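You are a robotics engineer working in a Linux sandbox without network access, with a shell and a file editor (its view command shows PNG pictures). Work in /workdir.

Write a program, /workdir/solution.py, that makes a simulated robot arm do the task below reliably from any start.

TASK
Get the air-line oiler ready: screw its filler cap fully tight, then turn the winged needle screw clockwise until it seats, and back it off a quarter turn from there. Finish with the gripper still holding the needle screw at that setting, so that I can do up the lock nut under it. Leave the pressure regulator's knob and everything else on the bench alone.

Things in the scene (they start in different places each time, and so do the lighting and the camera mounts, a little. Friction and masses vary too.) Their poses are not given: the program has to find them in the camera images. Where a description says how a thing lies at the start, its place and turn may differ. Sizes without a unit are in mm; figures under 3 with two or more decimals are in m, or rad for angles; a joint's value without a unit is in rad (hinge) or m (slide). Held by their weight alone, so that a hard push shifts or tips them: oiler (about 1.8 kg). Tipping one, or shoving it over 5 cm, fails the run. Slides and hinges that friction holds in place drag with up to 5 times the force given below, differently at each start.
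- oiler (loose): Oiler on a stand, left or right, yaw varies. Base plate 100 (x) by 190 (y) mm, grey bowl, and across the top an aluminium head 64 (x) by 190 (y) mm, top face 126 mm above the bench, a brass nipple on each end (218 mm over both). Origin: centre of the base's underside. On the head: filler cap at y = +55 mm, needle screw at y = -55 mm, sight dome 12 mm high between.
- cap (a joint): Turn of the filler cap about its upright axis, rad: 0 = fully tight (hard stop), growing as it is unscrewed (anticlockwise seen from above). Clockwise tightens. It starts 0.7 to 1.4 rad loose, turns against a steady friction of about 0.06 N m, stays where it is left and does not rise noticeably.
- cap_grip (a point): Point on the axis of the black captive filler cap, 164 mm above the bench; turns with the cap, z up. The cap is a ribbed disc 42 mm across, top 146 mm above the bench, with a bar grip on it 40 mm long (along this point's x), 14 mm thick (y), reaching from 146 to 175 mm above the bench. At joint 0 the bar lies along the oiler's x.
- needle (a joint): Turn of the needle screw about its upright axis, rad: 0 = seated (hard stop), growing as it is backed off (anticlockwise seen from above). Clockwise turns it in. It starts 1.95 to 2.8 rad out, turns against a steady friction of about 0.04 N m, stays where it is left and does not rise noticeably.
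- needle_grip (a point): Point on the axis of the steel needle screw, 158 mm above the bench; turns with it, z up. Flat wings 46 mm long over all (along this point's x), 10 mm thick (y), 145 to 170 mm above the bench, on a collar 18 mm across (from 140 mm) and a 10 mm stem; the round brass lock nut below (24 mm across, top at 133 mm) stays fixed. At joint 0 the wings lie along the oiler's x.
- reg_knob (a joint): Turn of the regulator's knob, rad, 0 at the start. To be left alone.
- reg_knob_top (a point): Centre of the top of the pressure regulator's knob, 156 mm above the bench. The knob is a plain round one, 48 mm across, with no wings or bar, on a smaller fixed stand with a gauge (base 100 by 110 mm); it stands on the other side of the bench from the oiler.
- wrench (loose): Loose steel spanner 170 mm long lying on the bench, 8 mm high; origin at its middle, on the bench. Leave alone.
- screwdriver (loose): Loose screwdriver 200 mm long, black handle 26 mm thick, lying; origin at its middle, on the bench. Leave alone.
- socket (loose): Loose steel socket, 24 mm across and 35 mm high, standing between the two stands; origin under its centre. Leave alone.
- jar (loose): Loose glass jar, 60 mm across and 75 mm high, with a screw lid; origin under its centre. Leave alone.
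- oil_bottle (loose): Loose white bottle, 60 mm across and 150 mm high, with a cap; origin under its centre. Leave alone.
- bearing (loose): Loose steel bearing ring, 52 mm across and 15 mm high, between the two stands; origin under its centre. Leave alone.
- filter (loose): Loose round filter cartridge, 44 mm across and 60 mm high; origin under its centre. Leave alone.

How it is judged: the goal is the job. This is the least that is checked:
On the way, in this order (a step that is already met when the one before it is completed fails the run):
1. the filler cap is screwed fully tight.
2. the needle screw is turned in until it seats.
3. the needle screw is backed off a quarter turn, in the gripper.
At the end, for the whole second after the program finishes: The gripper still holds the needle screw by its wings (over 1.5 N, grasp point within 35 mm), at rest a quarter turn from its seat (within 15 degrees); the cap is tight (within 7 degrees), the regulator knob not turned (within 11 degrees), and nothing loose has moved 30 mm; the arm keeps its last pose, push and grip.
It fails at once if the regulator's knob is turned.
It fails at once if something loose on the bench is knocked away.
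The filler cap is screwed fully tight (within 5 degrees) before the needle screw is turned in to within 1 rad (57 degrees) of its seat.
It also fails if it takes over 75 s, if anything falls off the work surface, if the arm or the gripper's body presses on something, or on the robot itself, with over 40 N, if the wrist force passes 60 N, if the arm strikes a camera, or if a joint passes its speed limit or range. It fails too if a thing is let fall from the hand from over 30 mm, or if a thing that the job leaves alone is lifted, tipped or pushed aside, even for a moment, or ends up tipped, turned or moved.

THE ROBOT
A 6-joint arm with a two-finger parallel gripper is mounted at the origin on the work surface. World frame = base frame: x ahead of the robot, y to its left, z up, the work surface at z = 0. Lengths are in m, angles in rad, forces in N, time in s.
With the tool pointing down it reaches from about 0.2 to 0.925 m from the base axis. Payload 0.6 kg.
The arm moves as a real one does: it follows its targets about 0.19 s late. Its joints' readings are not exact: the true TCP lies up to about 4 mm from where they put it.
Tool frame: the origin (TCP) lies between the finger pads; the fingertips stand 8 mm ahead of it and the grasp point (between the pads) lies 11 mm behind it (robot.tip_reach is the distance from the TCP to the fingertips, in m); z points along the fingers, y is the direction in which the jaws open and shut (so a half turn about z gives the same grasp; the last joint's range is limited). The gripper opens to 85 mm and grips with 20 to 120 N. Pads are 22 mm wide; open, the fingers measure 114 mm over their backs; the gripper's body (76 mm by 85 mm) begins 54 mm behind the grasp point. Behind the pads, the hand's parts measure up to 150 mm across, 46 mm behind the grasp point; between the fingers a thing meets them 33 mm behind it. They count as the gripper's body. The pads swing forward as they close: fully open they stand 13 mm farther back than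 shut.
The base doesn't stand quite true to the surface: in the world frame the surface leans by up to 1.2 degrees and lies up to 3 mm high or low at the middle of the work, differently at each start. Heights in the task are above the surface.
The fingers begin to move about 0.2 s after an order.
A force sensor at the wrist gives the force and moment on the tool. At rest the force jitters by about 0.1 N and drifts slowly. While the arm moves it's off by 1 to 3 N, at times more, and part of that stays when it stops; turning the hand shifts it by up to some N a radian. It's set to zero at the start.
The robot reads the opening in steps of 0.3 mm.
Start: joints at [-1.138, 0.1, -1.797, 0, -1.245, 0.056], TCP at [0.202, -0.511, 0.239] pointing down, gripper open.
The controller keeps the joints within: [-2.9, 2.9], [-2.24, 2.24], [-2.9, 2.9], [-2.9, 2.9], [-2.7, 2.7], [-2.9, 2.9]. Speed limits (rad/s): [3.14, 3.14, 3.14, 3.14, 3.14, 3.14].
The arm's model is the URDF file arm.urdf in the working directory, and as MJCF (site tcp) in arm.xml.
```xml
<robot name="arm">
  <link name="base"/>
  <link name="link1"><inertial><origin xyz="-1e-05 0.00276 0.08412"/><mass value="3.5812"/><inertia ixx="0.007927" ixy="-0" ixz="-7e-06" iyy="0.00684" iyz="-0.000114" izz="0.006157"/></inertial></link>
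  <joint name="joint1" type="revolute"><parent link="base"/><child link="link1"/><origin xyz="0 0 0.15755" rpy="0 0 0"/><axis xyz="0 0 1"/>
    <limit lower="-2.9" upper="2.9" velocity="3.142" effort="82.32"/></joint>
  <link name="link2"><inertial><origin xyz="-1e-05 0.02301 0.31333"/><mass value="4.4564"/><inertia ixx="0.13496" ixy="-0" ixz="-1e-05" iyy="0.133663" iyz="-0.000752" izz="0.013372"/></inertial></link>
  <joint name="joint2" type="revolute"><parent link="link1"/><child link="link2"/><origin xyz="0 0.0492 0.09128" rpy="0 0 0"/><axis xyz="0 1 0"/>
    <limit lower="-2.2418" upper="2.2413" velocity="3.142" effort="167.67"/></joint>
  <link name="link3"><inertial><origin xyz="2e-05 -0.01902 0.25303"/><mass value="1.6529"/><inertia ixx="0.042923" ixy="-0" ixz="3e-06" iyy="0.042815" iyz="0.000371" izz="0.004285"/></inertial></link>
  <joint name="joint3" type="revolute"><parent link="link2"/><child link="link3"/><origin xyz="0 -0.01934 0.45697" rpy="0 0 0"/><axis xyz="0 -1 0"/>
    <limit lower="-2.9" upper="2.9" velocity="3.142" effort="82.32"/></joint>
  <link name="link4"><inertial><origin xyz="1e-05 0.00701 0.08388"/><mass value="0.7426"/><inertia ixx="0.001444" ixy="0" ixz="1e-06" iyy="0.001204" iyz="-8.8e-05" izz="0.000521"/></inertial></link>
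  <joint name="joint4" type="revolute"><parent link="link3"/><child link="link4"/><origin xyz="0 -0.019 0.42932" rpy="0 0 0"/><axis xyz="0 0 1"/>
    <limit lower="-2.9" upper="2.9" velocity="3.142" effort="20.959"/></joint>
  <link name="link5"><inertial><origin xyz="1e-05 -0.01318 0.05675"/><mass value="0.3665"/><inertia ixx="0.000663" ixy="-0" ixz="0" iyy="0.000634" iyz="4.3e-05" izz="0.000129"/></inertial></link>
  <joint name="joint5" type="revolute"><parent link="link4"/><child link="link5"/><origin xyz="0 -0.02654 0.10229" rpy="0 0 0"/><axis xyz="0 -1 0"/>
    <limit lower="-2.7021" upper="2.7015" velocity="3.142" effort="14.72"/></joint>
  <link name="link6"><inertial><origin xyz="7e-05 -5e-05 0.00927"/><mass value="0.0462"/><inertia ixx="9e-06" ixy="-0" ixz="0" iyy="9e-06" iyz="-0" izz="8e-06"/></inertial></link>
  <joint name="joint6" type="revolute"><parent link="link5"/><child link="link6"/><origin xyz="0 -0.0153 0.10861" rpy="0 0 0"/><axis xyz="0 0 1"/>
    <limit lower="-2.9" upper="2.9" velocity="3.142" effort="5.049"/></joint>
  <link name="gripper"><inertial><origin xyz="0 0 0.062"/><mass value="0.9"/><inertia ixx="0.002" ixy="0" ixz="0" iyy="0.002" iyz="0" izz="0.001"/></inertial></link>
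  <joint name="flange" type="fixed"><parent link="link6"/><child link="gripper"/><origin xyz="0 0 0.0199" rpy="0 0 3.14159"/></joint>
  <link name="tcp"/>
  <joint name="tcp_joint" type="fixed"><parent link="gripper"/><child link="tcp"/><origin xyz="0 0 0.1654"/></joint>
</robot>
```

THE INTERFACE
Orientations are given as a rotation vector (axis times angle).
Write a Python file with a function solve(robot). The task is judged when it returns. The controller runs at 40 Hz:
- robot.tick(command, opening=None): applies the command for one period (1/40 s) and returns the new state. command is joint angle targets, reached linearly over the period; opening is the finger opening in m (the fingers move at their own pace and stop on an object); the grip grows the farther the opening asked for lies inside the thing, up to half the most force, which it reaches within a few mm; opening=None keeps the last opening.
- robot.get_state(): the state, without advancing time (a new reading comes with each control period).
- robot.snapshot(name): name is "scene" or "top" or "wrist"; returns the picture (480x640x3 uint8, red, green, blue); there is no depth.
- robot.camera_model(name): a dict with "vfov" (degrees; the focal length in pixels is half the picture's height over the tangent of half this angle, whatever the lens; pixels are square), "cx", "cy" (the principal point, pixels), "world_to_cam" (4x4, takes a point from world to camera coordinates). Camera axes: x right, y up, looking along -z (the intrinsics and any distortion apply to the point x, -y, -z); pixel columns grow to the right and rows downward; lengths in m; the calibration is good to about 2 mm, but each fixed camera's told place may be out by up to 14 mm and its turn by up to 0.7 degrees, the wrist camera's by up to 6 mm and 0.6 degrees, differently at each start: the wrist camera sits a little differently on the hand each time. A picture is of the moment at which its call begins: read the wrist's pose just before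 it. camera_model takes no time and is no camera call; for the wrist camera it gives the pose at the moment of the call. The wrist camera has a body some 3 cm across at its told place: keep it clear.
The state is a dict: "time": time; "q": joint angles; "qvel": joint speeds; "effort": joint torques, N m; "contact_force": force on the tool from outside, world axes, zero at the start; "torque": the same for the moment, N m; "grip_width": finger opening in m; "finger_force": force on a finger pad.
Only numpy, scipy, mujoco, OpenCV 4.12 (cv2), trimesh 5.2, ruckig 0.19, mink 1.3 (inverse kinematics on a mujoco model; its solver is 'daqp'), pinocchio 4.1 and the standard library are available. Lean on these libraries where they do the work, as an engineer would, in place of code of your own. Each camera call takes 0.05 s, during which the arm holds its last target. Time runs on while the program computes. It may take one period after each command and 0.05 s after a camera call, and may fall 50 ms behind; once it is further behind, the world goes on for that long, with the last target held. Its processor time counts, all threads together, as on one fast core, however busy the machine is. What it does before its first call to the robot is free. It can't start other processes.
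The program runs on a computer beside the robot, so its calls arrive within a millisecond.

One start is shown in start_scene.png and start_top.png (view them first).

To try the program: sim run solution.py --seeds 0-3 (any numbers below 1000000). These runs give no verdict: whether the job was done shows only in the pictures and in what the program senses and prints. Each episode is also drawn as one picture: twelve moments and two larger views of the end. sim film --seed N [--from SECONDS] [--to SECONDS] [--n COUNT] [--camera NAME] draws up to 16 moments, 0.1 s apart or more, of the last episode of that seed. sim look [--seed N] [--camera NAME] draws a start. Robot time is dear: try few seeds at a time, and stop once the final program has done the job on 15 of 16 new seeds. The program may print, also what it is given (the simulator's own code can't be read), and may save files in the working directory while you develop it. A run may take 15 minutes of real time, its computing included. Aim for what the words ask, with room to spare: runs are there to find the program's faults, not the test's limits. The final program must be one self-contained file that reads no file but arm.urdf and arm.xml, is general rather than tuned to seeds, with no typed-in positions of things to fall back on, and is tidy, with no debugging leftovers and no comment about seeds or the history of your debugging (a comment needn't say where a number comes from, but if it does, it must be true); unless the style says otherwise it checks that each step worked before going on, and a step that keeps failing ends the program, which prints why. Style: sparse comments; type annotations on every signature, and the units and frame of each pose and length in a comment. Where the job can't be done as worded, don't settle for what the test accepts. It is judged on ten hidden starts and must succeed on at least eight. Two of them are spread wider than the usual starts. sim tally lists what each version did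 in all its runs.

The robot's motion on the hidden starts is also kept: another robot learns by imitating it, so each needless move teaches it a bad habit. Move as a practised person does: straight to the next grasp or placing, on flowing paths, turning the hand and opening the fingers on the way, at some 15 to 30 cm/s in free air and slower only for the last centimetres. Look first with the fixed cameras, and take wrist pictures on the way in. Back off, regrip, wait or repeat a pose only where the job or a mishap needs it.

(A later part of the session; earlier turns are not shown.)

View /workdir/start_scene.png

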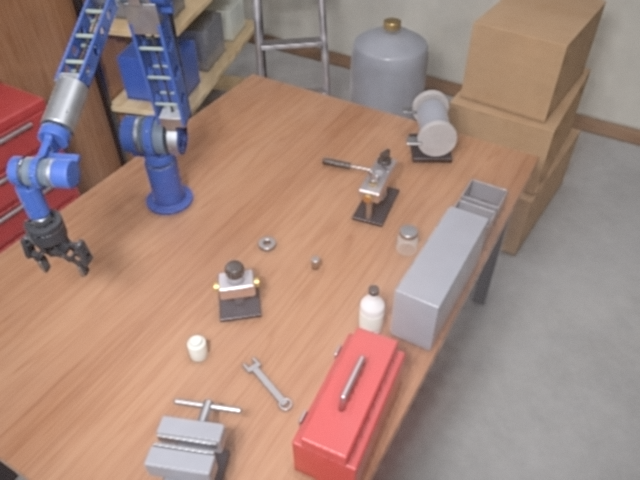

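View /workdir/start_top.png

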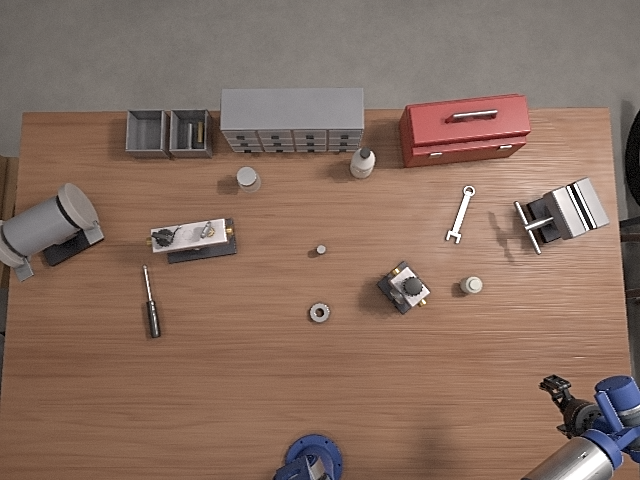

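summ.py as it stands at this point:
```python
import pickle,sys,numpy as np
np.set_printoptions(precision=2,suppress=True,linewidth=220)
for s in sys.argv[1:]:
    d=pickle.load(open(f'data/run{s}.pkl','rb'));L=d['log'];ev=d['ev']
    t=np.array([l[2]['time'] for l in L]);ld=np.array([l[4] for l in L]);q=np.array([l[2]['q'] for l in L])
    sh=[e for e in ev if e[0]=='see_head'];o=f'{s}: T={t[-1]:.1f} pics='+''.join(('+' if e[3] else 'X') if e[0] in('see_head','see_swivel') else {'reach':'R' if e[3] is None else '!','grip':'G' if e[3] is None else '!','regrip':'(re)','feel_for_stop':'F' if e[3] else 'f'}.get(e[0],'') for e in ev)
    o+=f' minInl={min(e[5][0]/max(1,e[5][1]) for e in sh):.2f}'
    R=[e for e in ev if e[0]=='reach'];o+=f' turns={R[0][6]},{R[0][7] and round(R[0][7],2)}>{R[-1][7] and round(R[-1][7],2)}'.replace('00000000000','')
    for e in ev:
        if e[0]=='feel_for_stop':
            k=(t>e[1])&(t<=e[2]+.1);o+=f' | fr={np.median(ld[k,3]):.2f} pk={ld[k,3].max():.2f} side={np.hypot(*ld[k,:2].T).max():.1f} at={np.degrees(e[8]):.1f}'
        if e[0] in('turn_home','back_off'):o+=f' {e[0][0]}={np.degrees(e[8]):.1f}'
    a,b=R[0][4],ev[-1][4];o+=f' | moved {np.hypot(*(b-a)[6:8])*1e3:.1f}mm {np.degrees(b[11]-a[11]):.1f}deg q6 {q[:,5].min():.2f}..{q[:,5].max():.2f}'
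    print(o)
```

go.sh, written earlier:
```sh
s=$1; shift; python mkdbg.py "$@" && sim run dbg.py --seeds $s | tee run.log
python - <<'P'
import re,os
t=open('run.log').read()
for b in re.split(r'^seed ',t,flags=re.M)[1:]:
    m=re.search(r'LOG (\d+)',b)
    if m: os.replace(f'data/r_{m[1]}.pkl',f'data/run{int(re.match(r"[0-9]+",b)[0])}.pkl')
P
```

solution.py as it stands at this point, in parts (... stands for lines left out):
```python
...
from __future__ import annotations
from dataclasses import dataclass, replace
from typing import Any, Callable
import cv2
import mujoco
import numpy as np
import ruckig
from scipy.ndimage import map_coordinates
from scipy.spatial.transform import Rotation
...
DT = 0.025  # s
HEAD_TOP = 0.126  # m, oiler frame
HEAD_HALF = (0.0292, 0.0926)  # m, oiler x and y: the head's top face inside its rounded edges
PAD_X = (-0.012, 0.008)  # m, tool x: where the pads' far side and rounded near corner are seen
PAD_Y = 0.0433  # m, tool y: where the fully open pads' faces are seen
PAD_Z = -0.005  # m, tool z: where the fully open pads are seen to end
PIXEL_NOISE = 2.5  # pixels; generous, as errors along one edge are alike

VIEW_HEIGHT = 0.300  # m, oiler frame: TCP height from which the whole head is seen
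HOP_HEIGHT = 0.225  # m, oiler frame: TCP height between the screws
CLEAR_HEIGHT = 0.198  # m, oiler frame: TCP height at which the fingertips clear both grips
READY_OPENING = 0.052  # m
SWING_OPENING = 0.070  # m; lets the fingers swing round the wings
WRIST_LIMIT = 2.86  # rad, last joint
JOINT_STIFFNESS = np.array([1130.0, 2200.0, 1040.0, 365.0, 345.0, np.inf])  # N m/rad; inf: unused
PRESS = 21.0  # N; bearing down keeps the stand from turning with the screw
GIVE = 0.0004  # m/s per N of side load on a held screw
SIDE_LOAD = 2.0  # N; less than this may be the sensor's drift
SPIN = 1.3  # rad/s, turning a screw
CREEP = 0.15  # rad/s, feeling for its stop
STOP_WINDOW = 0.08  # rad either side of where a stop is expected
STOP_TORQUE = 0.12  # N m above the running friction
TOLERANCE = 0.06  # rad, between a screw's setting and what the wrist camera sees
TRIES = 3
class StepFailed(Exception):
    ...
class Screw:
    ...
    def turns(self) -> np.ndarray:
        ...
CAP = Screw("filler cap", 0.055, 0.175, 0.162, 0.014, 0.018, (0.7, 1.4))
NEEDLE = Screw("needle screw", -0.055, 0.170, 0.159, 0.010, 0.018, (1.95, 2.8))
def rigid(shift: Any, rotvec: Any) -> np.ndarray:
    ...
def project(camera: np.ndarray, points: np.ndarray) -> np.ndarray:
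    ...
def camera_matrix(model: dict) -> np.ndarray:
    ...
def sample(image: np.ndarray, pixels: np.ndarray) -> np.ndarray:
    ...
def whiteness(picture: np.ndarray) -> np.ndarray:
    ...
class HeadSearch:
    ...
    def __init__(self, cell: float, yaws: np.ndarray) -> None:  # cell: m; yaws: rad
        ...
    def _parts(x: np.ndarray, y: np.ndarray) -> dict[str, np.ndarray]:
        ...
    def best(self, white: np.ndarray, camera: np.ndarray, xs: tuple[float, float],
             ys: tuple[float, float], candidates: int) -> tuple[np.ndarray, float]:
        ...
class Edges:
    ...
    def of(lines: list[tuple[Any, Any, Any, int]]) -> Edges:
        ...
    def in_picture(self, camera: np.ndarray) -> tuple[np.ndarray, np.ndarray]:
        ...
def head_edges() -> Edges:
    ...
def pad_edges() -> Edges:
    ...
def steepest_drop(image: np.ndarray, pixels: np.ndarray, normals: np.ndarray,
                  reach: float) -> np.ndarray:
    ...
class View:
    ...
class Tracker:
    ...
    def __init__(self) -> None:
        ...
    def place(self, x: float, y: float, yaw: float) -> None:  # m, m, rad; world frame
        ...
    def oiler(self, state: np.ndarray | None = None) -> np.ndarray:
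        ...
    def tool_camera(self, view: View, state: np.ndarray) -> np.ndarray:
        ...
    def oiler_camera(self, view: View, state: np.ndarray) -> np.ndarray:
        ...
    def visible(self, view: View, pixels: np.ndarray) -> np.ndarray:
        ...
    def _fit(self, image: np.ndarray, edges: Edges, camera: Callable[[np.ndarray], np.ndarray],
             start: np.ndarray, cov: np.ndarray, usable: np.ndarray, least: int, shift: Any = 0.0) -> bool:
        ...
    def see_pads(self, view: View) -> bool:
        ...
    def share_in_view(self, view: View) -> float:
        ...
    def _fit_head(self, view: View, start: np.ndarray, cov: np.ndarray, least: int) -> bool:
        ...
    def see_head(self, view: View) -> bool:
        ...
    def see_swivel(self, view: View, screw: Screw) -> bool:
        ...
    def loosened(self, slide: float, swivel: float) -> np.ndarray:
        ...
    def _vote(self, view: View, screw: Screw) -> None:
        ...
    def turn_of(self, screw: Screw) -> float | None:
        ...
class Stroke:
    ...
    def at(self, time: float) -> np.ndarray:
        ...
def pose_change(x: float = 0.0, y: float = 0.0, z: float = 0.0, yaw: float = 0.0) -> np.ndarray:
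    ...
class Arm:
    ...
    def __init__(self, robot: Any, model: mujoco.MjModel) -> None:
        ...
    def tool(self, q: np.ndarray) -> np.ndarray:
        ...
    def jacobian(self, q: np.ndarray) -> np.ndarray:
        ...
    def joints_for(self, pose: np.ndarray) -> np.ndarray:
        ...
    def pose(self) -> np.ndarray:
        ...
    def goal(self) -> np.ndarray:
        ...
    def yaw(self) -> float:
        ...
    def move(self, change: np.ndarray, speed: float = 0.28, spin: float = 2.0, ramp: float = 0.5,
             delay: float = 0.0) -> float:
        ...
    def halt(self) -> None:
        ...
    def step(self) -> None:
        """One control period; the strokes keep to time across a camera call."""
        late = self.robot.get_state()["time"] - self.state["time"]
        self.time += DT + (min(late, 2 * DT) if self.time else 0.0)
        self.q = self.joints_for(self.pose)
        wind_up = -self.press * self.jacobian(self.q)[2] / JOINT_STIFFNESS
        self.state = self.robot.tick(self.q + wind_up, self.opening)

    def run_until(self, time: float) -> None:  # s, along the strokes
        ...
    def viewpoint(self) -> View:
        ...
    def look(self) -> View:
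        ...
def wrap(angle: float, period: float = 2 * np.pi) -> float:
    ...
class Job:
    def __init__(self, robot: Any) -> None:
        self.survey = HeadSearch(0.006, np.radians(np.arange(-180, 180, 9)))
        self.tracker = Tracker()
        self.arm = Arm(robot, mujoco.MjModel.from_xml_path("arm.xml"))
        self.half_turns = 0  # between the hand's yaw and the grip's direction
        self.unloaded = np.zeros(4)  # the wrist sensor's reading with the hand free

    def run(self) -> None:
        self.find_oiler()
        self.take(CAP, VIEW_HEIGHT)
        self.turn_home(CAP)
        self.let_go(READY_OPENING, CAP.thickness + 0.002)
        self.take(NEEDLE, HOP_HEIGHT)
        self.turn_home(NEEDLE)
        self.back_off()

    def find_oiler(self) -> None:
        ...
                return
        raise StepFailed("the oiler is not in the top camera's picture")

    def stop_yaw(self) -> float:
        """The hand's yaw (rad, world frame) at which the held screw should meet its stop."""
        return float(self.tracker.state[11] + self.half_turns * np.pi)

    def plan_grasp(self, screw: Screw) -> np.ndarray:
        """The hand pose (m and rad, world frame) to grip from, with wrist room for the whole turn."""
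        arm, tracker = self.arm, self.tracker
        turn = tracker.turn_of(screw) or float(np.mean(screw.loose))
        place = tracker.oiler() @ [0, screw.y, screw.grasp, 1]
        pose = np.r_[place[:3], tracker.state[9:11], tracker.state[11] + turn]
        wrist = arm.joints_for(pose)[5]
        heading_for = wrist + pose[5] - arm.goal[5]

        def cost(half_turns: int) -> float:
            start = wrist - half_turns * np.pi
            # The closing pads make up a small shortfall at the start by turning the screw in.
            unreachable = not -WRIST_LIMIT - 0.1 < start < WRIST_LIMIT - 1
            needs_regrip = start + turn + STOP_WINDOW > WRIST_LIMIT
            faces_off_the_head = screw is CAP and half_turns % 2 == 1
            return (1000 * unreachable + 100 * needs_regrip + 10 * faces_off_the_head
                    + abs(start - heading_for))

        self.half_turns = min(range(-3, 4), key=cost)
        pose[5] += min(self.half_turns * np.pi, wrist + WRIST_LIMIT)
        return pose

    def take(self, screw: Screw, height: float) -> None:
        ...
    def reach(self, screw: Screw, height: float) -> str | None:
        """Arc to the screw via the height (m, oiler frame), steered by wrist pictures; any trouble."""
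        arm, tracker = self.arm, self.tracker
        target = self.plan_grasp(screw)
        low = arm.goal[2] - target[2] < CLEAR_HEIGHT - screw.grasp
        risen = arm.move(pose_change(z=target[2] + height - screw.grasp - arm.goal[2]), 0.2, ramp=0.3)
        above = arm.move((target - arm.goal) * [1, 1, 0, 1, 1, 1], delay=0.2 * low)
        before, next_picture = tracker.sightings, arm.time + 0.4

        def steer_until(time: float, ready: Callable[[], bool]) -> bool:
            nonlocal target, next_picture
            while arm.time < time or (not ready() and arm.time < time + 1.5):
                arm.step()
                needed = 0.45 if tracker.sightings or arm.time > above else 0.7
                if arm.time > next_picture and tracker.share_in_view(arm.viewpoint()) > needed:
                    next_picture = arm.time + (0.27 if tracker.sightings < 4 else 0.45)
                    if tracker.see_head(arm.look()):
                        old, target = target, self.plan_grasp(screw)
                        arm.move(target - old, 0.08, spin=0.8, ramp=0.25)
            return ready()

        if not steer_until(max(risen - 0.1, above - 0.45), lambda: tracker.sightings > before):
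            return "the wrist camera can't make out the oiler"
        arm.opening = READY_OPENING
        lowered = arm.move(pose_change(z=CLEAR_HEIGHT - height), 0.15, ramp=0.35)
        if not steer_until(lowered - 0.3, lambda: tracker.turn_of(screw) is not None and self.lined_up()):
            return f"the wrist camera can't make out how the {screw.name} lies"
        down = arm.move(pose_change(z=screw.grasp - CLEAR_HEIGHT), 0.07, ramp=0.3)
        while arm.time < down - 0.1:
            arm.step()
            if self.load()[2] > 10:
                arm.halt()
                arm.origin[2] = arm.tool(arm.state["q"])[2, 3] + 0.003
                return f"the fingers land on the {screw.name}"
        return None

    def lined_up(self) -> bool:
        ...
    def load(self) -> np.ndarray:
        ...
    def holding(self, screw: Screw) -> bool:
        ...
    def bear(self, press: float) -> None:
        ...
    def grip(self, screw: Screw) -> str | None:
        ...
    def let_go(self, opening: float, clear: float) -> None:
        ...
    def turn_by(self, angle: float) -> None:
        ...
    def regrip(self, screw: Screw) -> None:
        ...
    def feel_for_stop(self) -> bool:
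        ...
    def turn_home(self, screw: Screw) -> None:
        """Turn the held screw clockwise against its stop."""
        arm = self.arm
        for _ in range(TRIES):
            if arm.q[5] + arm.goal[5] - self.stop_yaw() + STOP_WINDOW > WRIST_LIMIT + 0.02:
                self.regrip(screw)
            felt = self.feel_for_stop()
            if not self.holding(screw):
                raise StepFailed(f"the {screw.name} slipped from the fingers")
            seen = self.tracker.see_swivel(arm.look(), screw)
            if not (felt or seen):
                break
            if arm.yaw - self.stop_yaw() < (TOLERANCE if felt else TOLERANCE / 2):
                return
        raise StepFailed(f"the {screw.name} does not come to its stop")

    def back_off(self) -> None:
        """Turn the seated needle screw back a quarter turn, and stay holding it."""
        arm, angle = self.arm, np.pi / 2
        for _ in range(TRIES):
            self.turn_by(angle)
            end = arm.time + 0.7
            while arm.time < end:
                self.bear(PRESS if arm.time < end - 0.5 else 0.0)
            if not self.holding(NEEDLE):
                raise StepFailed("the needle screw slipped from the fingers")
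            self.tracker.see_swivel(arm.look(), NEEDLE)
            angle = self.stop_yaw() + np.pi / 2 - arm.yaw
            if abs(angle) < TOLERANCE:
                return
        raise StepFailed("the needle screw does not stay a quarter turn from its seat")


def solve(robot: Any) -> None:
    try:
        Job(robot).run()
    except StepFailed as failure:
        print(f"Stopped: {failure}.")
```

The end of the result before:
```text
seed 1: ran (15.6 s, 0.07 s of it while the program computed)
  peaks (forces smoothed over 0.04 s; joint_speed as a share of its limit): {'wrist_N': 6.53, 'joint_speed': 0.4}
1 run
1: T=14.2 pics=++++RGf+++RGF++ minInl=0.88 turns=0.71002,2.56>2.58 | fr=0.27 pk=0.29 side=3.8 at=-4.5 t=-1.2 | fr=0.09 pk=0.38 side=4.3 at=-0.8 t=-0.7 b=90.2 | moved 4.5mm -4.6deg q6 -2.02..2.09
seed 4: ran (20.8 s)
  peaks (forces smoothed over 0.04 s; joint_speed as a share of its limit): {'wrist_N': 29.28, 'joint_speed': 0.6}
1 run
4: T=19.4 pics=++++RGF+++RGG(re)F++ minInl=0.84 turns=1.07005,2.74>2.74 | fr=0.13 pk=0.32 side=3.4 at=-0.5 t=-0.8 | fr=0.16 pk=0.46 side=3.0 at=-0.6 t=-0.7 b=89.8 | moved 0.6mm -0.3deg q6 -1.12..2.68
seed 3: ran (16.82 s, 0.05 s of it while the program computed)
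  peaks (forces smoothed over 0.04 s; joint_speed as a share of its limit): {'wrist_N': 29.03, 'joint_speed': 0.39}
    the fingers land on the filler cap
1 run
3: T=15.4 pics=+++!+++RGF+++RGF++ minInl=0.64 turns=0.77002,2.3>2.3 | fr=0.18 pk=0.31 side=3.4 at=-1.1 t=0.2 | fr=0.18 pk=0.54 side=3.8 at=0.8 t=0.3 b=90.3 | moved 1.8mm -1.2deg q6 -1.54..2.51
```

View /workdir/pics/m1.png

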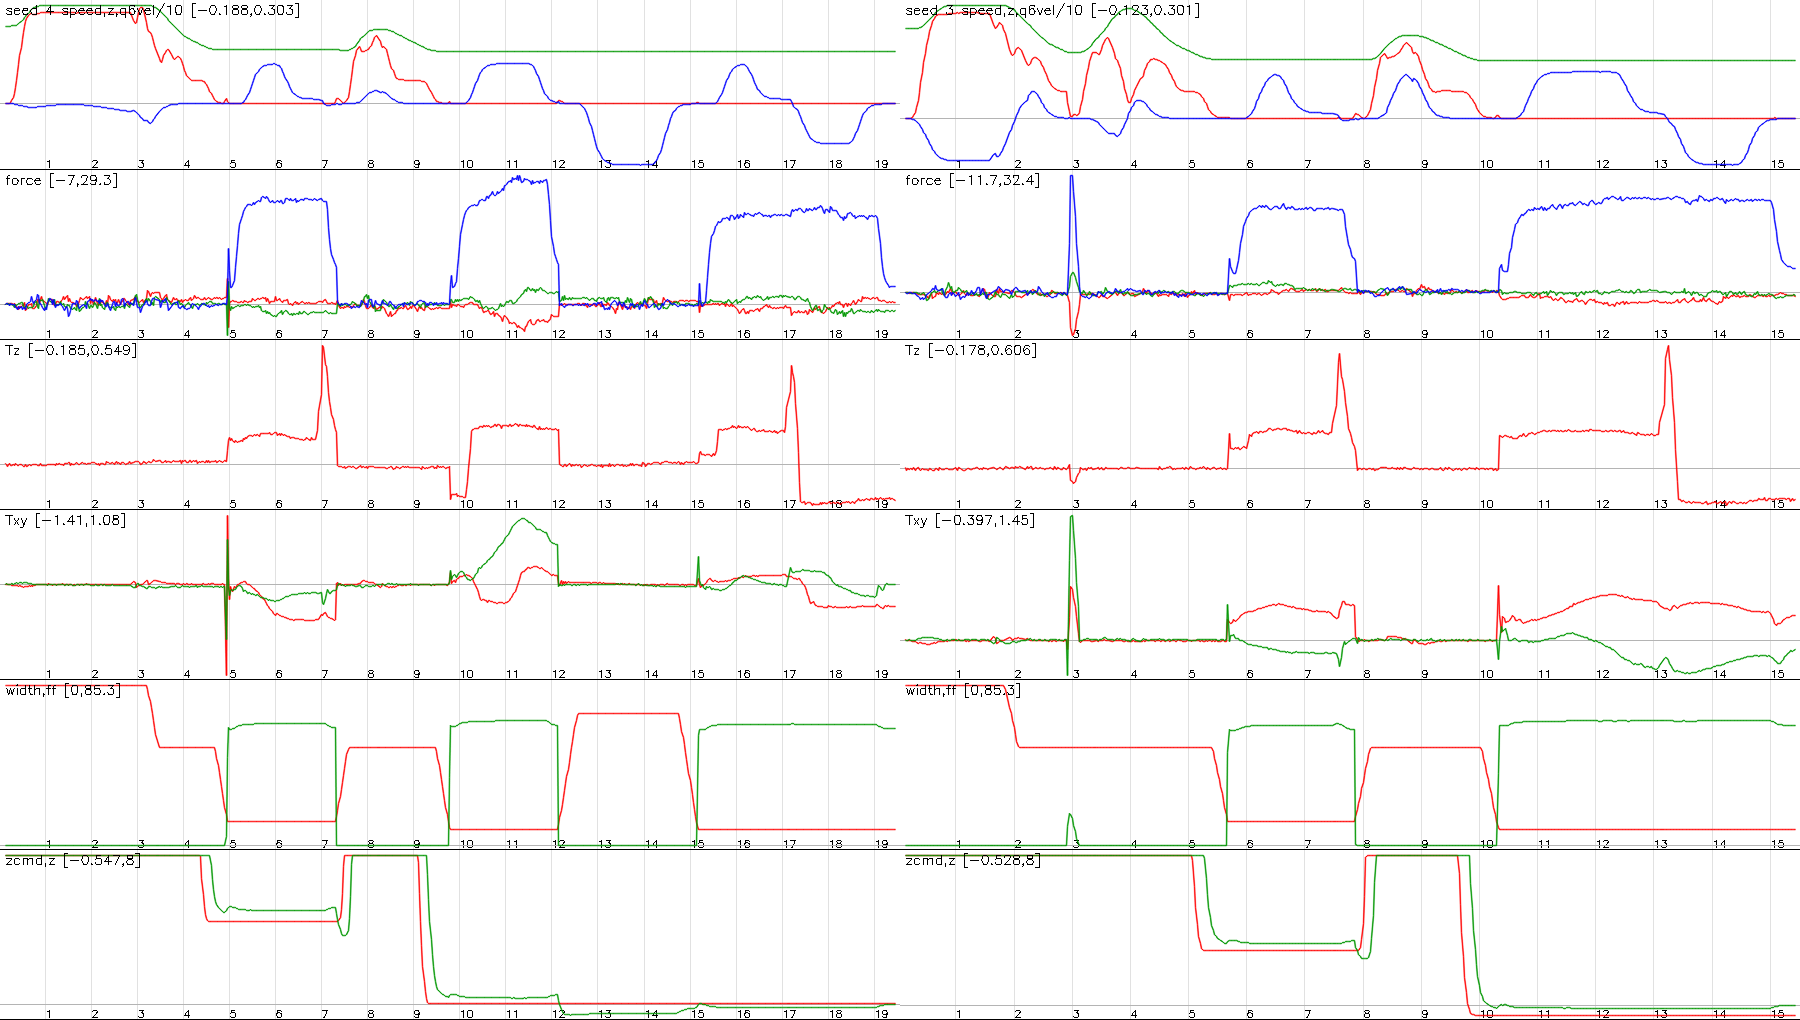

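```bash
cd /workdir; python - <<'E'
a=open('solution.py').read()
i=a.index('    def plan_grasp(');j=a.index('    def take(')
a=a[:i]+'''    def plan_grasp(self, screw: Screw, under_way: bool) -> np.ndarray:
        """The hand pose (m and rad, world frame) to grip from, with wrist room for the whole turn."""
        arm, tracker = self.arm, self.tracker
        known = tracker.turn_of(screw)
        turn = known or float(np.mean(screw.loose))
        place = tracker.oiler() @ [0, screw.y, screw.grasp, 1]
        pose = np.r_[place[:3], tracker.state[9:11], tracker.state[11] + turn]
        wrist = arm.joints_for(pose)[5]

        def cost(half_turns: int) -> float:
            at_stop = wrist + turn - half_turns * np.pi
            start = at_stop - (known or screw.loose[1])
            chosen = under_way and half_turns == self.half_turns
            # The closing pads make up a small shortfall at the start by turning the screw in.
            unreachable = not -WRIST_LIMIT - (0.2 if chosen else 0.1) < start < WRIST_LIMIT - 1
            needs_regrip = at_stop + STOP_WINDOW > WRIST_LIMIT + (WRIST_SLACK if chosen else 0.0)
            faces_off_the_head = screw is CAP and half_turns % 2 == 1
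            return (1000 * unreachable + 100 * needs_regrip - 50 * chosen + 10 * faces_off_the_head
                    + abs(pose[5] + half_turns * np.pi - arm.goal[5]))

        self.half_turns = min(range(-3, 4), key=cost)
        pose[5] += min(self.half_turns * np.pi, wrist + WRIST_LIMIT)
        return pose

'''+a[j:]
a=a.replace('target = self.plan_grasp(screw)\n        low','target = self.plan_grasp(screw, False)\n        low').replace('target, self.plan_grasp(screw)','target, self.plan_grasp(screw, True)')
a=a.replace('WRIST_LIMIT + 0.02','WRIST_LIMIT + WRIST_SLACK').replace('WRIST_LIMIT = 2.86  # rad, last joint\n','WRIST_LIMIT = 2.86  # rad, last joint\nWRIST_SLACK = 0.02  # rad beyond that, for a turn that is already planned\nJOINT_SPEED = 2.4  # rad/s\n')
a=a.replace('''        self.time += DT + (min(late, 2 * DT) if self.time else 0.0)
        self.q = self.joints_for(self.pose)
''','''        advance = DT + (min(late, 2 * DT) if self.time else 0.0)
        self.time += advance
        q = self.joints_for(self.pose)
        haste = abs(q - self.q).max() / (JOINT_SPEED * advance)
        if haste > 1:
            self.time -= advance * (1 - 1 / haste)
            q = self.joints_for(self.pose)
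        self.q = q
''')
a=a.replace('''    def run(self) -> None:''','''    def run(self) -> float:
        """Do the job; returns the needle screw's setting (rad from its seat)."""''').replace('''        self.back_off()
''','''        return self.back_off()
''').replace('def back_off(self) -> None','def back_off(self) -> float').replace('''a quarter turn, and stay holding it."""''','''a quarter turn and keep hold; its setting (rad)."""''').replace('''            if abs(angle) < TOLERANCE:
                return
''','''            if abs(angle) < TOLERANCE:
                return np.pi / 2 - angle
''')
a=a.replace('''        Job(robot).run()
    except StepFailed as failure:
        print(f"Stopped: {failure}.")
''','''        setting = Job(robot).run()
    except StepFailed as failure:
        print(f"Stopped: {failure}.")
    else:
        print(f"Cap tight; holding the needle screw {np.degrees(setting):.1f} degrees from its seat.")
''')
open('solution.py','w').write(a)
E
cat solution.py;  bash go.sh 1 'half_turns % 2 == 1=>half_turns % 2 == 0' | grep -v -e drawn -e LOG -e printed; python summ.py 1; python show.py 1
```

```text
"""Tighten the oiler's filler cap, seat its needle screw, back it off a quarter turn and hold it.

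Lengths are in m, angles in rad, forces in N, times in s. Frames: world (the arm's base), tool
(the TCP) and oiler (centre of the base plate's underside, cap towards +y).
"""
from __future__ import annotations

from dataclasses import dataclass, replace
from typing import Any, Callable

import cv2
import mujoco
import numpy as np
import ruckig
from scipy.ndimage import map_coordinates
from scipy.spatial.transform import Rotation

cv2.setNumThreads(1)

DT = 0.025  # s
HEAD_TOP = 0.126  # m, oiler frame
HEAD_HALF = (0.0292, 0.0926)  # m, oiler x and y: the head's top face inside its rounded edges
PAD_X = (-0.012, 0.008)  # m, tool x: where the pads' far side and rounded near corner are seen
PAD_Y = 0.0433  # m, tool y: where the fully open pads' faces are seen
PAD_Z = -0.005  # m, tool z: where the fully open pads are seen to end
PIXEL_NOISE = 2.5  # pixels; generous, as errors along one edge are alike

VIEW_HEIGHT = 0.300  # m, oiler frame: TCP height from which the whole head is seen
HOP_HEIGHT = 0.225  # m, oiler frame: TCP height between the screws
CLEAR_HEIGHT = 0.198  # m, oiler frame: TCP height at which the fingertips clear both grips
READY_OPENING = 0.052  # m
SWING_OPENING = 0.070  # m; lets the fingers swing round the wings
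WRIST_LIMIT = 2.86  # rad, last joint
WRIST_SLACK = 0.02  # rad beyond that, for a turn that is already planned
JOINT_SPEED = 2.4  # rad/s
JOINT_STIFFNESS = np.array([1130.0, 2200.0, 1040.0, 365.0, 345.0, np.inf])  # N m/rad; inf: unused
PRESS = 21.0  # N; bearing down keeps the stand from turning with the screw
GIVE = 0.0004  # m/s per N of side load on a held screw
SIDE_LOAD = 2.0  # N; less than this may be the sensor's drift
SPIN = 1.3  # rad/s, turning a screw
CREEP = 0.15  # rad/s, feeling for its stop
STOP_WINDOW = 0.08  # rad either side of where a stop is expected
STOP_TORQUE = 0.12  # N m above the running friction
TOLERANCE = 0.06  # rad, between a screw's setting and what the wrist camera sees
TRIES = 3


class StepFailed(Exception):
    """A step of the job did not work."""


@dataclass(frozen=True)
class Screw:
    name: str
    y: float  # m, oiler frame: place of the axis
    top: float  # m, oiler frame: height of the grip's top
    grasp: float  # m, oiler frame: height of the TCP when gripping
    thickness: float  # m, across the grip
    straight: float  # m, half length of the grip's straight top edges
    loose: tuple[float, float]  # rad, range of the turn at the start

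    @property
    def turns(self) -> np.ndarray:
        """The turns (rad) to look for."""
        return np.arange(self.loose[0] - 0.25, self.loose[1] + 0.25, 0.02)


CAP = Screw("filler cap", 0.055, 0.175, 0.162, 0.014, 0.018, (0.7, 1.4))
NEEDLE = Screw("needle screw", -0.055, 0.170, 0.159, 0.010, 0.018, (1.95, 2.8))


def rigid(shift: Any, rotvec: Any) -> np.ndarray:
    """4x4 transform from a shift (m) and a rotation vector (rad)."""
    out = np.eye(4)
    out[:3, :3] = cv2.Rodrigues(np.asarray(rotvec, float))[0]
    out[:3, 3] = shift
    return out


def project(camera: np.ndarray, points: np.ndarray) -> np.ndarray:
    """Pixels of points (m, in the frame that the 3x4 camera matrix takes)."""
    h = points @ camera[:, :3].T + camera[:, 3]
    return h[..., :2] / h[..., 2:]


def camera_matrix(model: dict) -> np.ndarray:
    """3x4 matrix from world points (m) to pixels."""
    f = 240 / np.tan(np.radians(model["vfov"]) / 2)
    lens = np.array([[f, 0, model["cx"]], [0, f, model["cy"]], [0, 0, 1]])
    return lens @ np.diag([1.0, -1.0, -1.0]) @ np.asarray(model["world_to_cam"])[:3]


def sample(image: np.ndarray, pixels: np.ndarray) -> np.ndarray:
    """Interpolated values at pixels (column, row); NaN outside the picture."""
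    return map_coordinates(image, [pixels[..., 1], pixels[..., 0]], order=1, cval=np.nan)


def whiteness(picture: np.ndarray) -> np.ndarray:
    """The darkest colour channel, in which bare metal stands out from wood."""
    red, green, blue = cv2.split(picture)
    return cv2.GaussianBlur(cv2.min(cv2.min(red, green), blue).astype(np.float32), (0, 0), 1.0)


class HeadSearch:
    """Template search for the bright head with its dark cap, on a map of a level plane."""

    def __init__(self, cell: float, yaws: np.ndarray) -> None:  # cell: m; yaws: rad
        self.cell, self.yaws = cell, yaws
        n = int(0.125 / cell)
        u, v = np.meshgrid(*[np.arange(-n, n + 1) * cell] * 2)
        self.parts = [self._parts(np.cos(a) * u + np.sin(a) * v, np.cos(a) * v - np.sin(a) * u)
                      for a in yaws]
        self.kernels = [(0.5 * (p["cap_half"] + p["needle_half"]) - 0.3 * p["cap"]
                         - 0.2 * (p["front"] + p["back"]) - 0.15 * (p["left"] + p["right"]))
                        for p in self.parts]

    @staticmethod
    def _parts(x: np.ndarray, y: np.ndarray) -> dict[str, np.ndarray]:
        """Averaging masks over the points x, y (m, oiler frame)."""
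        to_cap, to_needle = np.hypot(x, y - CAP.y), np.hypot(x, y - NEEDLE.y)
        face = (abs(x) < 0.028) & (abs(y) < 0.091) & (to_cap > 0.026) & (to_needle > 0.016)
        side = (abs(abs(x) - 0.041) < 0.008) & (abs(y) < 0.095)
        end = (abs(abs(y) - 0.105) < 0.009) & (abs(x) < 0.034)
        masks = {"cap_half": face & (y > 0), "needle_half": face & (y <= 0), "cap": to_cap < 0.018,
                 "front": side & (x > 0), "back": side & (x < 0),
                 "left": end & (y > 0), "right": end & (y < 0)}
        return {name: (mask / mask.sum()).astype(np.float32) for name, mask in masks.items()}

    def best(self, white: np.ndarray, camera: np.ndarray, xs: tuple[float, float],
             ys: tuple[float, float], candidates: int) -> tuple[np.ndarray, float]:
        """The likeliest (x, y, yaw) within the bounds (m, camera matrix's frame), and its score."""
        n = len(self.kernels[0]) // 2
        x0, y0 = xs[0] - n * self.cell, ys[0] - n * self.cell
        size = [int((high - low) / self.cell) + 2 * n + 1 for low, high in (xs, ys)]
        plane = np.array([[self.cell, 0, x0], [0, self.cell, y0], [0, 0, HEAD_TOP], [0, 0, 1]])
        flat = cv2.warpPerspective(white, camera @ plane, size,
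                                   flags=cv2.INTER_LINEAR | cv2.WARP_INVERSE_MAP,
                                   borderMode=cv2.BORDER_REPLICATE)
        flat = np.log(flat + 20)
        scores = np.array([cv2.matchTemplate(flat, k, cv2.TM_CCORR) for k in self.kernels])
        peaks, turns = scores.max(0), scores.argmax(0)
        found = []
        for _ in range(candidates):
            row, col = map(int, np.unravel_index(peaks.argmax(), peaks.shape))
            k = turns[row, col]
            patch = flat[row:row + 2 * n + 1, col:col + 2 * n + 1]
            mean = {name: float((mask * patch).sum()) for name, mask in self.parts[k].items()}
            face = min(mean.pop("cap_half"), mean.pop("needle_half"))
            # The head is brighter than each of its neighbours; clutter only beats some of them.
            score = 0.5 * (scores[k, row, col] + face - max(mean.values()))
            found.append((np.array([xs[0] + col * self.cell, ys[0] + row * self.cell, self.yaws[k]]),
                          float(score)))
            cv2.circle(peaks, (col, row), int(0.05 / self.cell), -np.inf, -1)
        return max(found, key=lambda candidate: candidate[1])


@dataclass(frozen=True)
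class Edges:
    """Points on straight edges (m), the edges' directions, and which way lies the darker side."""
    points: np.ndarray
    along: np.ndarray
    darker: np.ndarray
    edge: np.ndarray  # index of the edge that each point is on

    @staticmethod
    def of(lines: list[tuple[Any, Any, Any, int]]) -> Edges:
        """From (start, end, darker side, number of points) of each edge."""
        rows = [(p, np.subtract(b, a) / np.linalg.norm(np.subtract(b, a)), dark, i)
                for i, (a, b, dark, n) in enumerate(lines) for p in np.linspace(a, b, n)]
        return Edges(*map(np.array, zip(*rows)))

    def in_picture(self, camera: np.ndarray) -> tuple[np.ndarray, np.ndarray]:
        """The points' pixels, and unit normals towards the darker side."""
        pixels = project(camera, self.points)
        normals = (project(camera, self.points + 1e-3 * self.along) - pixels)[:, ::-1] * [1, -1]
        side = np.sign(((project(camera, self.points + 1e-3 * self.darker) - pixels) * normals).sum(1))
        return pixels, normals * (side / np.linalg.norm(normals, axis=1))[:, None]


def head_edges() -> Edges:
    """Outline of the head's top face (m, oiler frame)."""
    (x, y), z = HEAD_HALF, HEAD_TOP
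    return Edges.of([((s * x, -0.088, z), (s * x, 0.088, z), (s, 0, 0), 28) for s in (-1, 1)]
                    + [((-0.025, s * y, z), (0.025, s * y, z), (0, s, 0), 16) for s in (-1, 1)])


def pad_edges() -> Edges:
    """Outline of the fully open pads as the wrist camera sees it (m, tool frame)."""
    (far, near), z, lines = PAD_X, PAD_Z, []
    for s in (-1, 1):
        y = s * PAD_Y
        lines += [((-0.007, y, z), (0.007, y, z), (0, s, 0), 12),
                  ((far, y, z - 0.005), (far, y, z - 0.020), (0, s, 0), 12),
                  ((near, y + s * 0.001, z), (near, y + s * 0.006, z), (-1, 0, 0), 8)]
    return Edges.of(lines)


def steepest_drop(image: np.ndarray, pixels: np.ndarray, normals: np.ndarray,
                  reach: float) -> np.ndarray:
    """How far along each normal (pixels) the picture darkens most; NaN where it doesn't."""
    steps = np.arange(-reach - 1, reach + 1.1, 0.5)
    values = sample(image, pixels[:, None] + steps[:, None] * normals[:, None])
    drop = np.nan_to_num(values[:, :-2] - values[:, 2:])
    k = drop.argmax(1).clip(1, drop.shape[1] - 2)
    a, b, c = (drop[np.arange(len(k)), k + i] for i in (-1, 0, 1))
    offsets = steps[k + 1] + 0.25 * (a - c) / np.minimum(a - 2 * b + c, -1e-6)
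    return np.where((b > 4) & (b >= a) & (b >= c) & np.isfinite(values).all(1), offsets, np.nan)


@dataclass(frozen=True)
class View:
    camera: np.ndarray  # 3x4, from the tool frame (m) to pixels, as told
    tool: np.ndarray  # 4x4 pose of the tool, world frame, m
    opening: float  # m
    picture: np.ndarray | None = None
    white: np.ndarray | None = None


class Tracker:
    """Iterated Kalman filter on picture edges for the wrist camera's mount and the oiler's pose.

    The state is the mount's error (m and rotation vector, tool frame), then the oiler's head
    (x, y, height error in m, and lean about x, lean about y, yaw in rad, world frame).
    """

    def __init__(self) -> None:
        self.state = np.zeros(12)
        self.cov = np.diag(np.square([0.004] * 3 + [0.006] * 3 + [0.01, 0.01, 0.005, 0.01, 0.01, 0.05]))
        self.head = head_edges()
        self.search = HeadSearch(0.004, np.radians(np.arange(-9, 10, 3)))
        self.sightings = 0
        self.votes = {screw: np.zeros(len(screw.turns)) for screw in (CAP, NEEDLE)}

    def place(self, x: float, y: float, yaw: float) -> None:  # m, m, rad; world frame
        self.state[[6, 7, 11]] = x, y, yaw

    def oiler(self, state: np.ndarray | None = None) -> np.ndarray:
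        """4x4 pose of the oiler (m, world frame)."""
        s = self.state if state is None else state
        return (rigid(s[6:9] + [0, 0, HEAD_TOP], [s[9], s[10], 0])
                @ rigid([0, 0, -HEAD_TOP], [0, 0, s[11]]))

    def tool_camera(self, view: View, state: np.ndarray) -> np.ndarray:
        """3x4 matrix from the tool frame (m) to pixels."""
        lens = -np.linalg.solve(view.camera[:, :3], view.camera[:, 3])
        return view.camera @ rigid(lens, -state[3:6]) @ rigid(-lens - state[:3], np.zeros(3))

    def oiler_camera(self, view: View, state: np.ndarray) -> np.ndarray:
        """3x4 matrix from the oiler frame (m) to pixels."""
        return self.tool_camera(view, state) @ np.linalg.inv(view.tool) @ self.oiler(state)

    def visible(self, view: View, pixels: np.ndarray) -> np.ndarray:
        """Which pixels are in the picture and clear of the fingers."""
        y = view.opening / 2
        camera = self.tool_camera(view, self.state)
        tip = 0.008 if view.opening < 0.075 else 0.0
        corners = project(camera, np.array([[PAD_X[1], s * y, tip] for s in (-1, 1)]))
        col, row = pixels[..., 0], pixels[..., 1]
        between = (col > corners[:, 0].min() + 15) & (col < corners[:, 0].max() - 15)
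        return ((col > 4) & (col < 635) & (row > 4) & (row < 468)
                & (between | (row < corners[:, 1].min() - 5)))

    def _fit(self, image: np.ndarray, edges: Edges, camera: Callable[[np.ndarray], np.ndarray],
             start: np.ndarray, cov: np.ndarray, usable: np.ndarray, least: int, shift: Any = 0.0) -> bool:
        """Take in a picture if the least number of edges agree; shift: pixels, for the first round."""
        information, state = np.linalg.inv(cov), start.copy()
        for reach in (9.0, 6.0, 3.0, 3.0):
            pixels, normals = edges.in_picture(camera(state))
            errors = steepest_drop(image, pixels + shift, normals, reach) + (shift * normals).sum(1)
            found = usable & np.isfinite(errors)
            errors, shift = np.where(found, errors, 0.0), 0.0
            jacobian = np.array([((project(camera(state + d), edges.points) - pixels) * normals).sum(1)
                                 for d in 1e-5 * np.eye(12)]).T / 1e-5
            weights = found / PIXEL_NOISE ** 2
            for _ in range(5):
                weighted = jacobian.T * weights
                total = information + weighted @ jacobian
                step = np.linalg.solve(total, weighted @ errors + information @ (self.state - state))
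                left = errors - jacobian @ step
                weights = found / (1 + (left / (reach / 4)) ** 2) / PIXEL_NOISE ** 2
            state += step
        agree = found & (abs(left) < 2.0)
        edges_seen = (np.bincount(edges.edge, agree) >= 5).sum()
        if agree.sum() < 0.55 * usable.sum() or edges_seen < least:
            return False
        self.state, self.cov = state, np.linalg.inv(total)
        return True

    def see_pads(self, view: View) -> bool:
        """Correct the camera's mount from where the fully open pads appear."""
        image = cv2.GaussianBlur(view.picture[..., 0].astype(np.float32), (0, 0), 1.0)
        edges = pad_edges()
        pixels, normals = edges.in_picture(self.tool_camera(view, self.state))
        grid = np.mgrid[-40:41:2, -40:41:2].reshape(2, -1).T
        tried = pixels + grid[:, None]
        drop = np.nan_to_num(sample(image, tried - 2 * normals) - sample(image, tried + 2 * normals))
        shift = np.zeros_like(pixels)
        for pad in (edges.points[:, 1] < 0, edges.points[:, 1] > 0):
            shift[pad] = grid[drop[:, pad].sum(1).argmax()]
        return self._fit(image, edges, lambda s: self.tool_camera(view, s), self.state, self.cov,
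                         np.ones(len(pixels), bool), 4, shift)
< truncated lines 302-463 >
...nce)
        if haste > 1:
            self.time -= advance * (1 - 1 / haste)
            q = self.joints_for(self.pose)
        self.q = q
        wind_up = -self.press * self.jacobian(self.q)[2] / JOINT_STIFFNESS
        self.state = self.robot.tick(self.q + wind_up, self.opening)

    def run_until(self, time: float) -> None:  # s, along the strokes
        while self.time < time:
            self.step()

    def viewpoint(self) -> View:
        """Where the wrist camera is now, without a picture."""
        state, model = self.robot.get_state(), self.robot.camera_model("wrist")
        tool = self.tool(state["q"])
        return View(camera_matrix(model) @ tool, tool, state["grip_width"])

    def look(self) -> View:
        view = self.viewpoint()
        picture = self.robot.snapshot("wrist")
        return replace(view, picture=picture, white=whiteness(picture))


def wrap(angle: float, period: float = 2 * np.pi) -> float:
    return (angle + period / 2) % period - period / 2


class Job:
    def __init__(self, robot: Any) -> None:
        self.survey = HeadSearch(0.006, np.radians(np.arange(-180, 180, 9)))
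        self.tracker = Tracker()
        self.arm = Arm(robot, mujoco.MjModel.from_xml_path("arm.xml"))
        self.half_turns = 0  # between the hand's yaw and the grip's direction
        self.unloaded = np.zeros(4)  # the wrist sensor's reading with the hand free

    def run(self) -> float:
        """Do the job; returns the needle screw's setting (rad from its seat)."""
        self.find_oiler()
        self.take(CAP, VIEW_HEIGHT)
        self.turn_home(CAP)
        self.let_go(READY_OPENING, CAP.thickness + 0.002)
        self.take(NEEDLE, HOP_HEIGHT)
        self.turn_home(NEEDLE)
        return self.back_off()

    def find_oiler(self) -> None:
        robot = self.arm.robot
        if not any(self.tracker.see_pads(self.arm.look()) for _ in range(TRIES)):
            raise StepFailed("the wrist camera can't make out the finger pads")
        for _ in range(TRIES):
            place, score = self.survey.best(whiteness(robot.snapshot("top")),
                                            camera_matrix(robot.camera_model("top")),
                                            (0.25, 0.85), (-0.6, 0.6), 8)
            if score > 0.2:
                self.tracker.place(*place)
                return
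        raise StepFailed("the oiler is not in the top camera's picture")

    def stop_yaw(self) -> float:
        """The hand's yaw (rad, world frame) at which the held screw should meet its stop."""
        return float(self.tracker.state[11] + self.half_turns * np.pi)

    def plan_grasp(self, screw: Screw, under_way: bool) -> np.ndarray:
        """The hand pose (m and rad, world frame) to grip from, with wrist room for the whole turn."""
        arm, tracker = self.arm, self.tracker
        known = tracker.turn_of(screw)
        turn = known or float(np.mean(screw.loose))
        place = tracker.oiler() @ [0, screw.y, screw.grasp, 1]
        pose = np.r_[place[:3], tracker.state[9:11], tracker.state[11] + turn]
        wrist = arm.joints_for(pose)[5]

        def cost(half_turns: int) -> float:
            at_stop = wrist + turn - half_turns * np.pi
            start = at_stop - (known or screw.loose[1])
            chosen = under_way and half_turns == self.half_turns
            # The closing pads make up a small shortfall at the start by turning the screw in.
            unreachable = not -WRIST_LIMIT - (0.2 if chosen else 0.1) < start < WRIST_LIMIT - 1
            needs_regrip = at_stop + STOP_WINDOW > WRIST_LIMIT + (WRIST_SLACK if chosen else 0.0)
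            faces_off_the_head = screw is CAP and half_turns % 2 == 1
            return (1000 * unreachable + 100 * needs_regrip - 50 * chosen + 10 * faces_off_the_head
                    + abs(pose[5] + half_turns * np.pi - arm.goal[5]))

        self.half_turns = min(range(-3, 4), key=cost)
        pose[5] += min(self.half_turns * np.pi, wrist + WRIST_LIMIT)
        return pose

    def take(self, screw: Screw, height: float) -> None:
        """Grip the screw, coming in at the height (m, oiler frame)."""
        for _ in range(TRIES):
            trouble = self.reach(screw, height) or self.grip(screw)
            if not trouble:
                return
            self.let_go(READY_OPENING, READY_OPENING - 0.005)
            self.tracker.votes[screw][:] = 0
            height = VIEW_HEIGHT
        raise StepFailed(trouble)

    def reach(self, screw: Screw, height: float) -> str | None:
        """Arc to the screw via the height (m, oiler frame), steered by wrist pictures; any trouble."""
        arm, tracker = self.arm, self.tracker
        target = self.plan_grasp(screw, False)
        low = arm.goal[2] - target[2] < CLEAR_HEIGHT - screw.grasp
        risen = arm.move(pose_change(z=target[2] + height - screw.grasp - arm.goal[2]), 0.2, ramp=0.3)
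        above = arm.move((target - arm.goal) * [1, 1, 0, 1, 1, 1], delay=0.2 * low)
        before, next_picture = tracker.sightings, arm.time + 0.4

        def steer_until(time: float, ready: Callable[[], bool]) -> bool:
            nonlocal target, next_picture
            while arm.time < time or (not ready() and arm.time < time + 1.5):
                arm.step()
                needed = 0.45 if tracker.sightings or arm.time > above else 0.7
                if arm.time > next_picture and tracker.share_in_view(arm.viewpoint()) > needed:
                    next_picture = arm.time + (0.27 if tracker.sightings < 4 else 0.45)
                    if tracker.see_head(arm.look()):
                        old, target = target, self.plan_grasp(screw, True)
                        arm.move(target - old, 0.08, spin=0.8, ramp=0.25)
            return ready()

        if not steer_until(max(risen - 0.1, above - 0.45), lambda: tracker.sightings > before):
            return "the wrist camera can't make out the oiler"
        arm.opening = READY_OPENING
        lowered = arm.move(pose_change(z=CLEAR_HEIGHT - height), 0.15, ramp=0.35)
        if not steer_until(lowered - 0.3, lambda: tracker.turn_of(screw) is not None and self.lined_up()):
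            return f"the wrist camera can't make out how the {screw.name} lies"
        down = arm.move(pose_change(z=screw.grasp - CLEAR_HEIGHT), 0.07, ramp=0.3)
        while arm.time < down - 0.1:
            arm.step()
            if self.load()[2] > 10:
                arm.halt()
                arm.origin[2] = arm.tool(arm.state["q"])[2, 3] + 0.003
                return f"the fingers land on the {screw.name}"
        return None

    def lined_up(self) -> bool:
        """Whether the hand is nearly over its goal and turned to it."""
        left = self.arm.goal - self.arm.pose
        return bool(np.hypot(left[0], left[1]) < 0.008 and abs(left[5]) < 0.3)

    def load(self) -> np.ndarray:
        """Force (N) and upright moment (N m) on the hand, world axes, since it was last free."""
        return np.r_[self.arm.state["contact_force"], self.arm.state["torque"][2]] - self.unloaded

    def holding(self, screw: Screw) -> bool:
        state = self.arm.state
        return state["finger_force"] > 20 and abs(state["grip_width"] - screw.thickness) < 0.003

    def bear(self, press: float) -> None:
        """One period with a screw in the hand: press down (N) and give way to side loads."""
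        arm, load = self.arm, self.load()
        side = np.hypot(load[0], load[1])
        if side > SIDE_LOAD:
            arm.origin[:2] += GIVE * load[:2] * (1 - SIDE_LOAD / side) * DT
        if np.linalg.norm(load[:3]) > 40:
            press = 0.0
        arm.press += np.clip(press - arm.press, -200 * DT, 120 * DT)
        arm.step()

    def grip(self, screw: Screw) -> str | None:
        """Close on the screw and bear down; any trouble."""
        arm = self.arm
        arm.opening = screw.thickness - 0.005
        free, end = [self.load()], arm.time + 1.2
        while not self.holding(screw):
            if arm.time > end:
                return f"the fingers don't close on the {screw.name}'s flats"
            arm.step()
            if arm.state["grip_width"] > screw.thickness + 0.010 and arm.state["finger_force"] < 1:
                free.append(self.load())
        self.unloaded += np.mean(free[-5:], axis=0)
        end = arm.time + 0.5
        while arm.time < end and (arm.press < PRESS or self.load()[2] < PRESS / 2):
            self.bear(PRESS)
        return None

    def let_go(self, opening: float, clear: float) -> None:
        """Stop pressing and open; return once the fingers are clear. Both widths in m."""
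        arm = self.arm
        while arm.press > 0:
            self.bear(0.0)
        arm.opening, end = opening, arm.time + 1.5
        while arm.state["grip_width"] < clear:
            if arm.time > end:
                raise StepFailed("the fingers don't open")
            arm.step()
        self.tracker.cov = self.tracker.loosened(0.002, 0.03)

    def turn_by(self, angle: float) -> None:
        """Turn the held screw (rad, anticlockwise from above)."""
        end = self.arm.move(pose_change(yaw=angle), spin=SPIN, ramp=0.4)
        while self.arm.time < end:
            self.bear(PRESS)

    def regrip(self, screw: Screw) -> None:
        """Turn the screw part of the way, then take it again with the hand half a turn back."""
        arm = self.arm
        self.turn_by(min(0.0, self.stop_yaw() + 0.9 - arm.goal[5]))
        self.let_go(SWING_OPENING, SWING_OPENING - 0.012)
        self.half_turns += 1
        arm.run_until(arm.move(pose_change(yaw=np.pi)))
        trouble = self.grip(screw)
        if trouble:
            raise StepFailed(trouble)

    def feel_for_stop(self) -> bool:
        """Turn clockwise, slowly where the stop is expected; whether the torque rose there."""
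        arm, stop = self.arm, self.stop_yaw()
        ahead = arm.goal[5] - stop
        quick = max(0.0, ahead - STOP_WINDOW)
        slowed = arm.move(pose_change(yaw=-quick), spin=SPIN, ramp=0.4)
        end = arm.move(pose_change(yaw=quick - ahead - STOP_WINDOW), spin=CREEP, ramp=0.2,
                       delay=slowed - 0.25 - arm.time) + 0.3
        running, felt = [self.load()[3]], False
        while arm.time < end and not felt:
            self.bear(PRESS)
            torque = self.load()[3]
            if arm.yaw > stop + STOP_WINDOW:
                running.append(torque)
            felt = torque > 0.7 or (arm.yaw < stop + STOP_WINDOW
                                    and torque > np.median(running[-20:]) + STOP_TORQUE)
        yaw = arm.yaw
        arm.halt()
        arm.origin[5] = yaw
        return felt

    def turn_home(self, screw: Screw) -> None:
        """Turn the held screw clockwise against its stop."""
        arm = self.arm
        for _ in range(TRIES):
            if arm.q[5] + arm.goal[5] - self.stop_yaw() + STOP_WINDOW > WRIST_LIMIT + WRIST_SLACK:
                self.regrip(screw)
            felt = self.feel_for_stop()
            if not self.holding(screw):
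                raise StepFailed(f"the {screw.name} slipped from the fingers")
            seen = self.tracker.see_swivel(arm.look(), screw)
            if not (felt or seen):
                break
            if arm.yaw - self.stop_yaw() < (TOLERANCE if felt else TOLERANCE / 2):
                return
        raise StepFailed(f"the {screw.name} does not come to its stop")

    def back_off(self) -> float:
        """Turn the seated needle screw back a quarter turn and keep hold; its setting (rad)."""
        arm, angle = self.arm, np.pi / 2
        for _ in range(TRIES):
            self.turn_by(angle)
            end = arm.time + 0.7
            while arm.time < end:
                self.bear(PRESS if arm.time < end - 0.5 else 0.0)
            if not self.holding(NEEDLE):
                raise StepFailed("the needle screw slipped from the fingers")
            self.tracker.see_swivel(arm.look(), NEEDLE)
            angle = self.stop_yaw() + np.pi / 2 - arm.yaw
            if abs(angle) < TOLERANCE:
                return np.pi / 2 - angle
        raise StepFailed("the needle screw does not stay a quarter turn from its seat")


def solve(robot: Any) -> None:
    try:
        setting = Job(robot).run()
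    except StepFailed as failure:
        print(f"Stopped: {failure}.")
    else:
        print(f"Cap tight; holding the needle screw {np.degrees(setting):.1f} degrees from its seat.")
seed 1: ran (16.07 s, 0.07 s of it while the program computed)
  peaks (forces smoothed over 0.04 s; joint_speed as a share of its limit): {'wrist_N': 24.2, 'joint_speed': 0.64}
    Cap tight; holding the needle screw 90.1 degrees from its seat.
1 run
1: T=14.7 pics=++++RGF+++++RGF++ minInl=0.82 turns=0.71002,2.62>2.6 | fr=0.27 pk=0.43 side=4.7 at=-0.7 t=-0.8 | fr=0.08 pk=0.24 side=3.3 at=-0.2 t=-0.4 b=90.1 | moved 1.0mm -0.9deg q6 -0.58..2.12
seed 1
  find_oiler 0.0 0.1 None
  see_head 1.75 1.75 True [   4.06    3.66    0.62   -0.16    0.08    0.09  601.15 -263.26    1.03    0.     -0.     41.46] [60.   66.    4.    0.21] [0 0]
  see_head 2.02 2.02 True [   4.03    3.86    0.58   -0.14    0.1     0.18  601.64 -263.82    0.7     0.01   -0.02   41.38] [82.   88.    4.    0.16] [0.71 2.62]
  see_head 2.3 2.3 True [   3.9     4.      0.46   -0.14    0.18    0.26  601.89 -264.44    0.34   -0.02   -0.02   41.32] [74.   76.    4.    0.21] [0.71 2.6 ]
  see_head 2.58 2.58 True [   3.61    3.83    0.29   -0.22    0.31    0.26  601.76 -265.17   -0.05   -0.05    0.01   41.33] [77.   79.    4.    0.16] [0.71 2.62]
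  reach 0.1 3.33 None
  grip 3.33 3.98 None
  feel_for_stop 3.98 5.53 True
  see_swivel 5.58 5.58 True [   3.55    3.8     0.25   -0.23    0.34    0.26  601.49 -266.04   -0.08   -0.03    0.01   41.4 ] [33.   36.    2.    0.17] [0.71 2.62]
  turn_home 3.98 5.58 None
  let_go 5.58 5.95 None
  see_head 6.4 6.4 True [   3.53    3.83    0.23   -0.22    0.35    0.26  600.88 -266.33   -0.03    0.01    0.     40.76] [40.  46.   2.   0.2] [0.71 2.62]
  see_head 6.85 6.85 True [   3.39    3.9     0.07   -0.19    0.43    0.26  600.73 -266.19   -0.27    0.11    0.07   40.77] [78.   85.    4.    0.17] [0.71 2.62]
  see_head 7.3 7.3 True [   3.5     3.91    0.25   -0.18    0.35    0.26  601.02 -266.07   -0.47    0.23    0.11   40.8 ] [65.   79.    3.    0.17] [0.71 2.6 ]
  see_head 7.75 7.75 True [   3.46    3.95    0.21   -0.16    0.37    0.26  601.08 -266.2    -0.42    0.25    0.13   40.81] [57.   58.    3.    0.13] [0.71 2.6 ]
  reach 5.95 8.7 None
  grip 8.7 9.38 None
  feel_for_stop 9.38 12.32 True
  see_swivel 12.38 12.38 True [   3.46    3.95    0.21   -0.17    0.37    0.26  600.75 -266.21   -0.43    0.25    0.12   41.02] [30.   30.    2.    0.18] [0.71 2.6 ]
  turn_home 9.38 12.38 None
  see_swivel 14.7 14.7 True [   3.45    3.94    0.21   -0.17    0.37    0.26  601.23 -266.06   -0.54    0.26    0.15   40.44] [28.  28.   3.   0.4] [0.71 2.6 ]
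  back_off 12.38 14.7 1.5729266182164088
```

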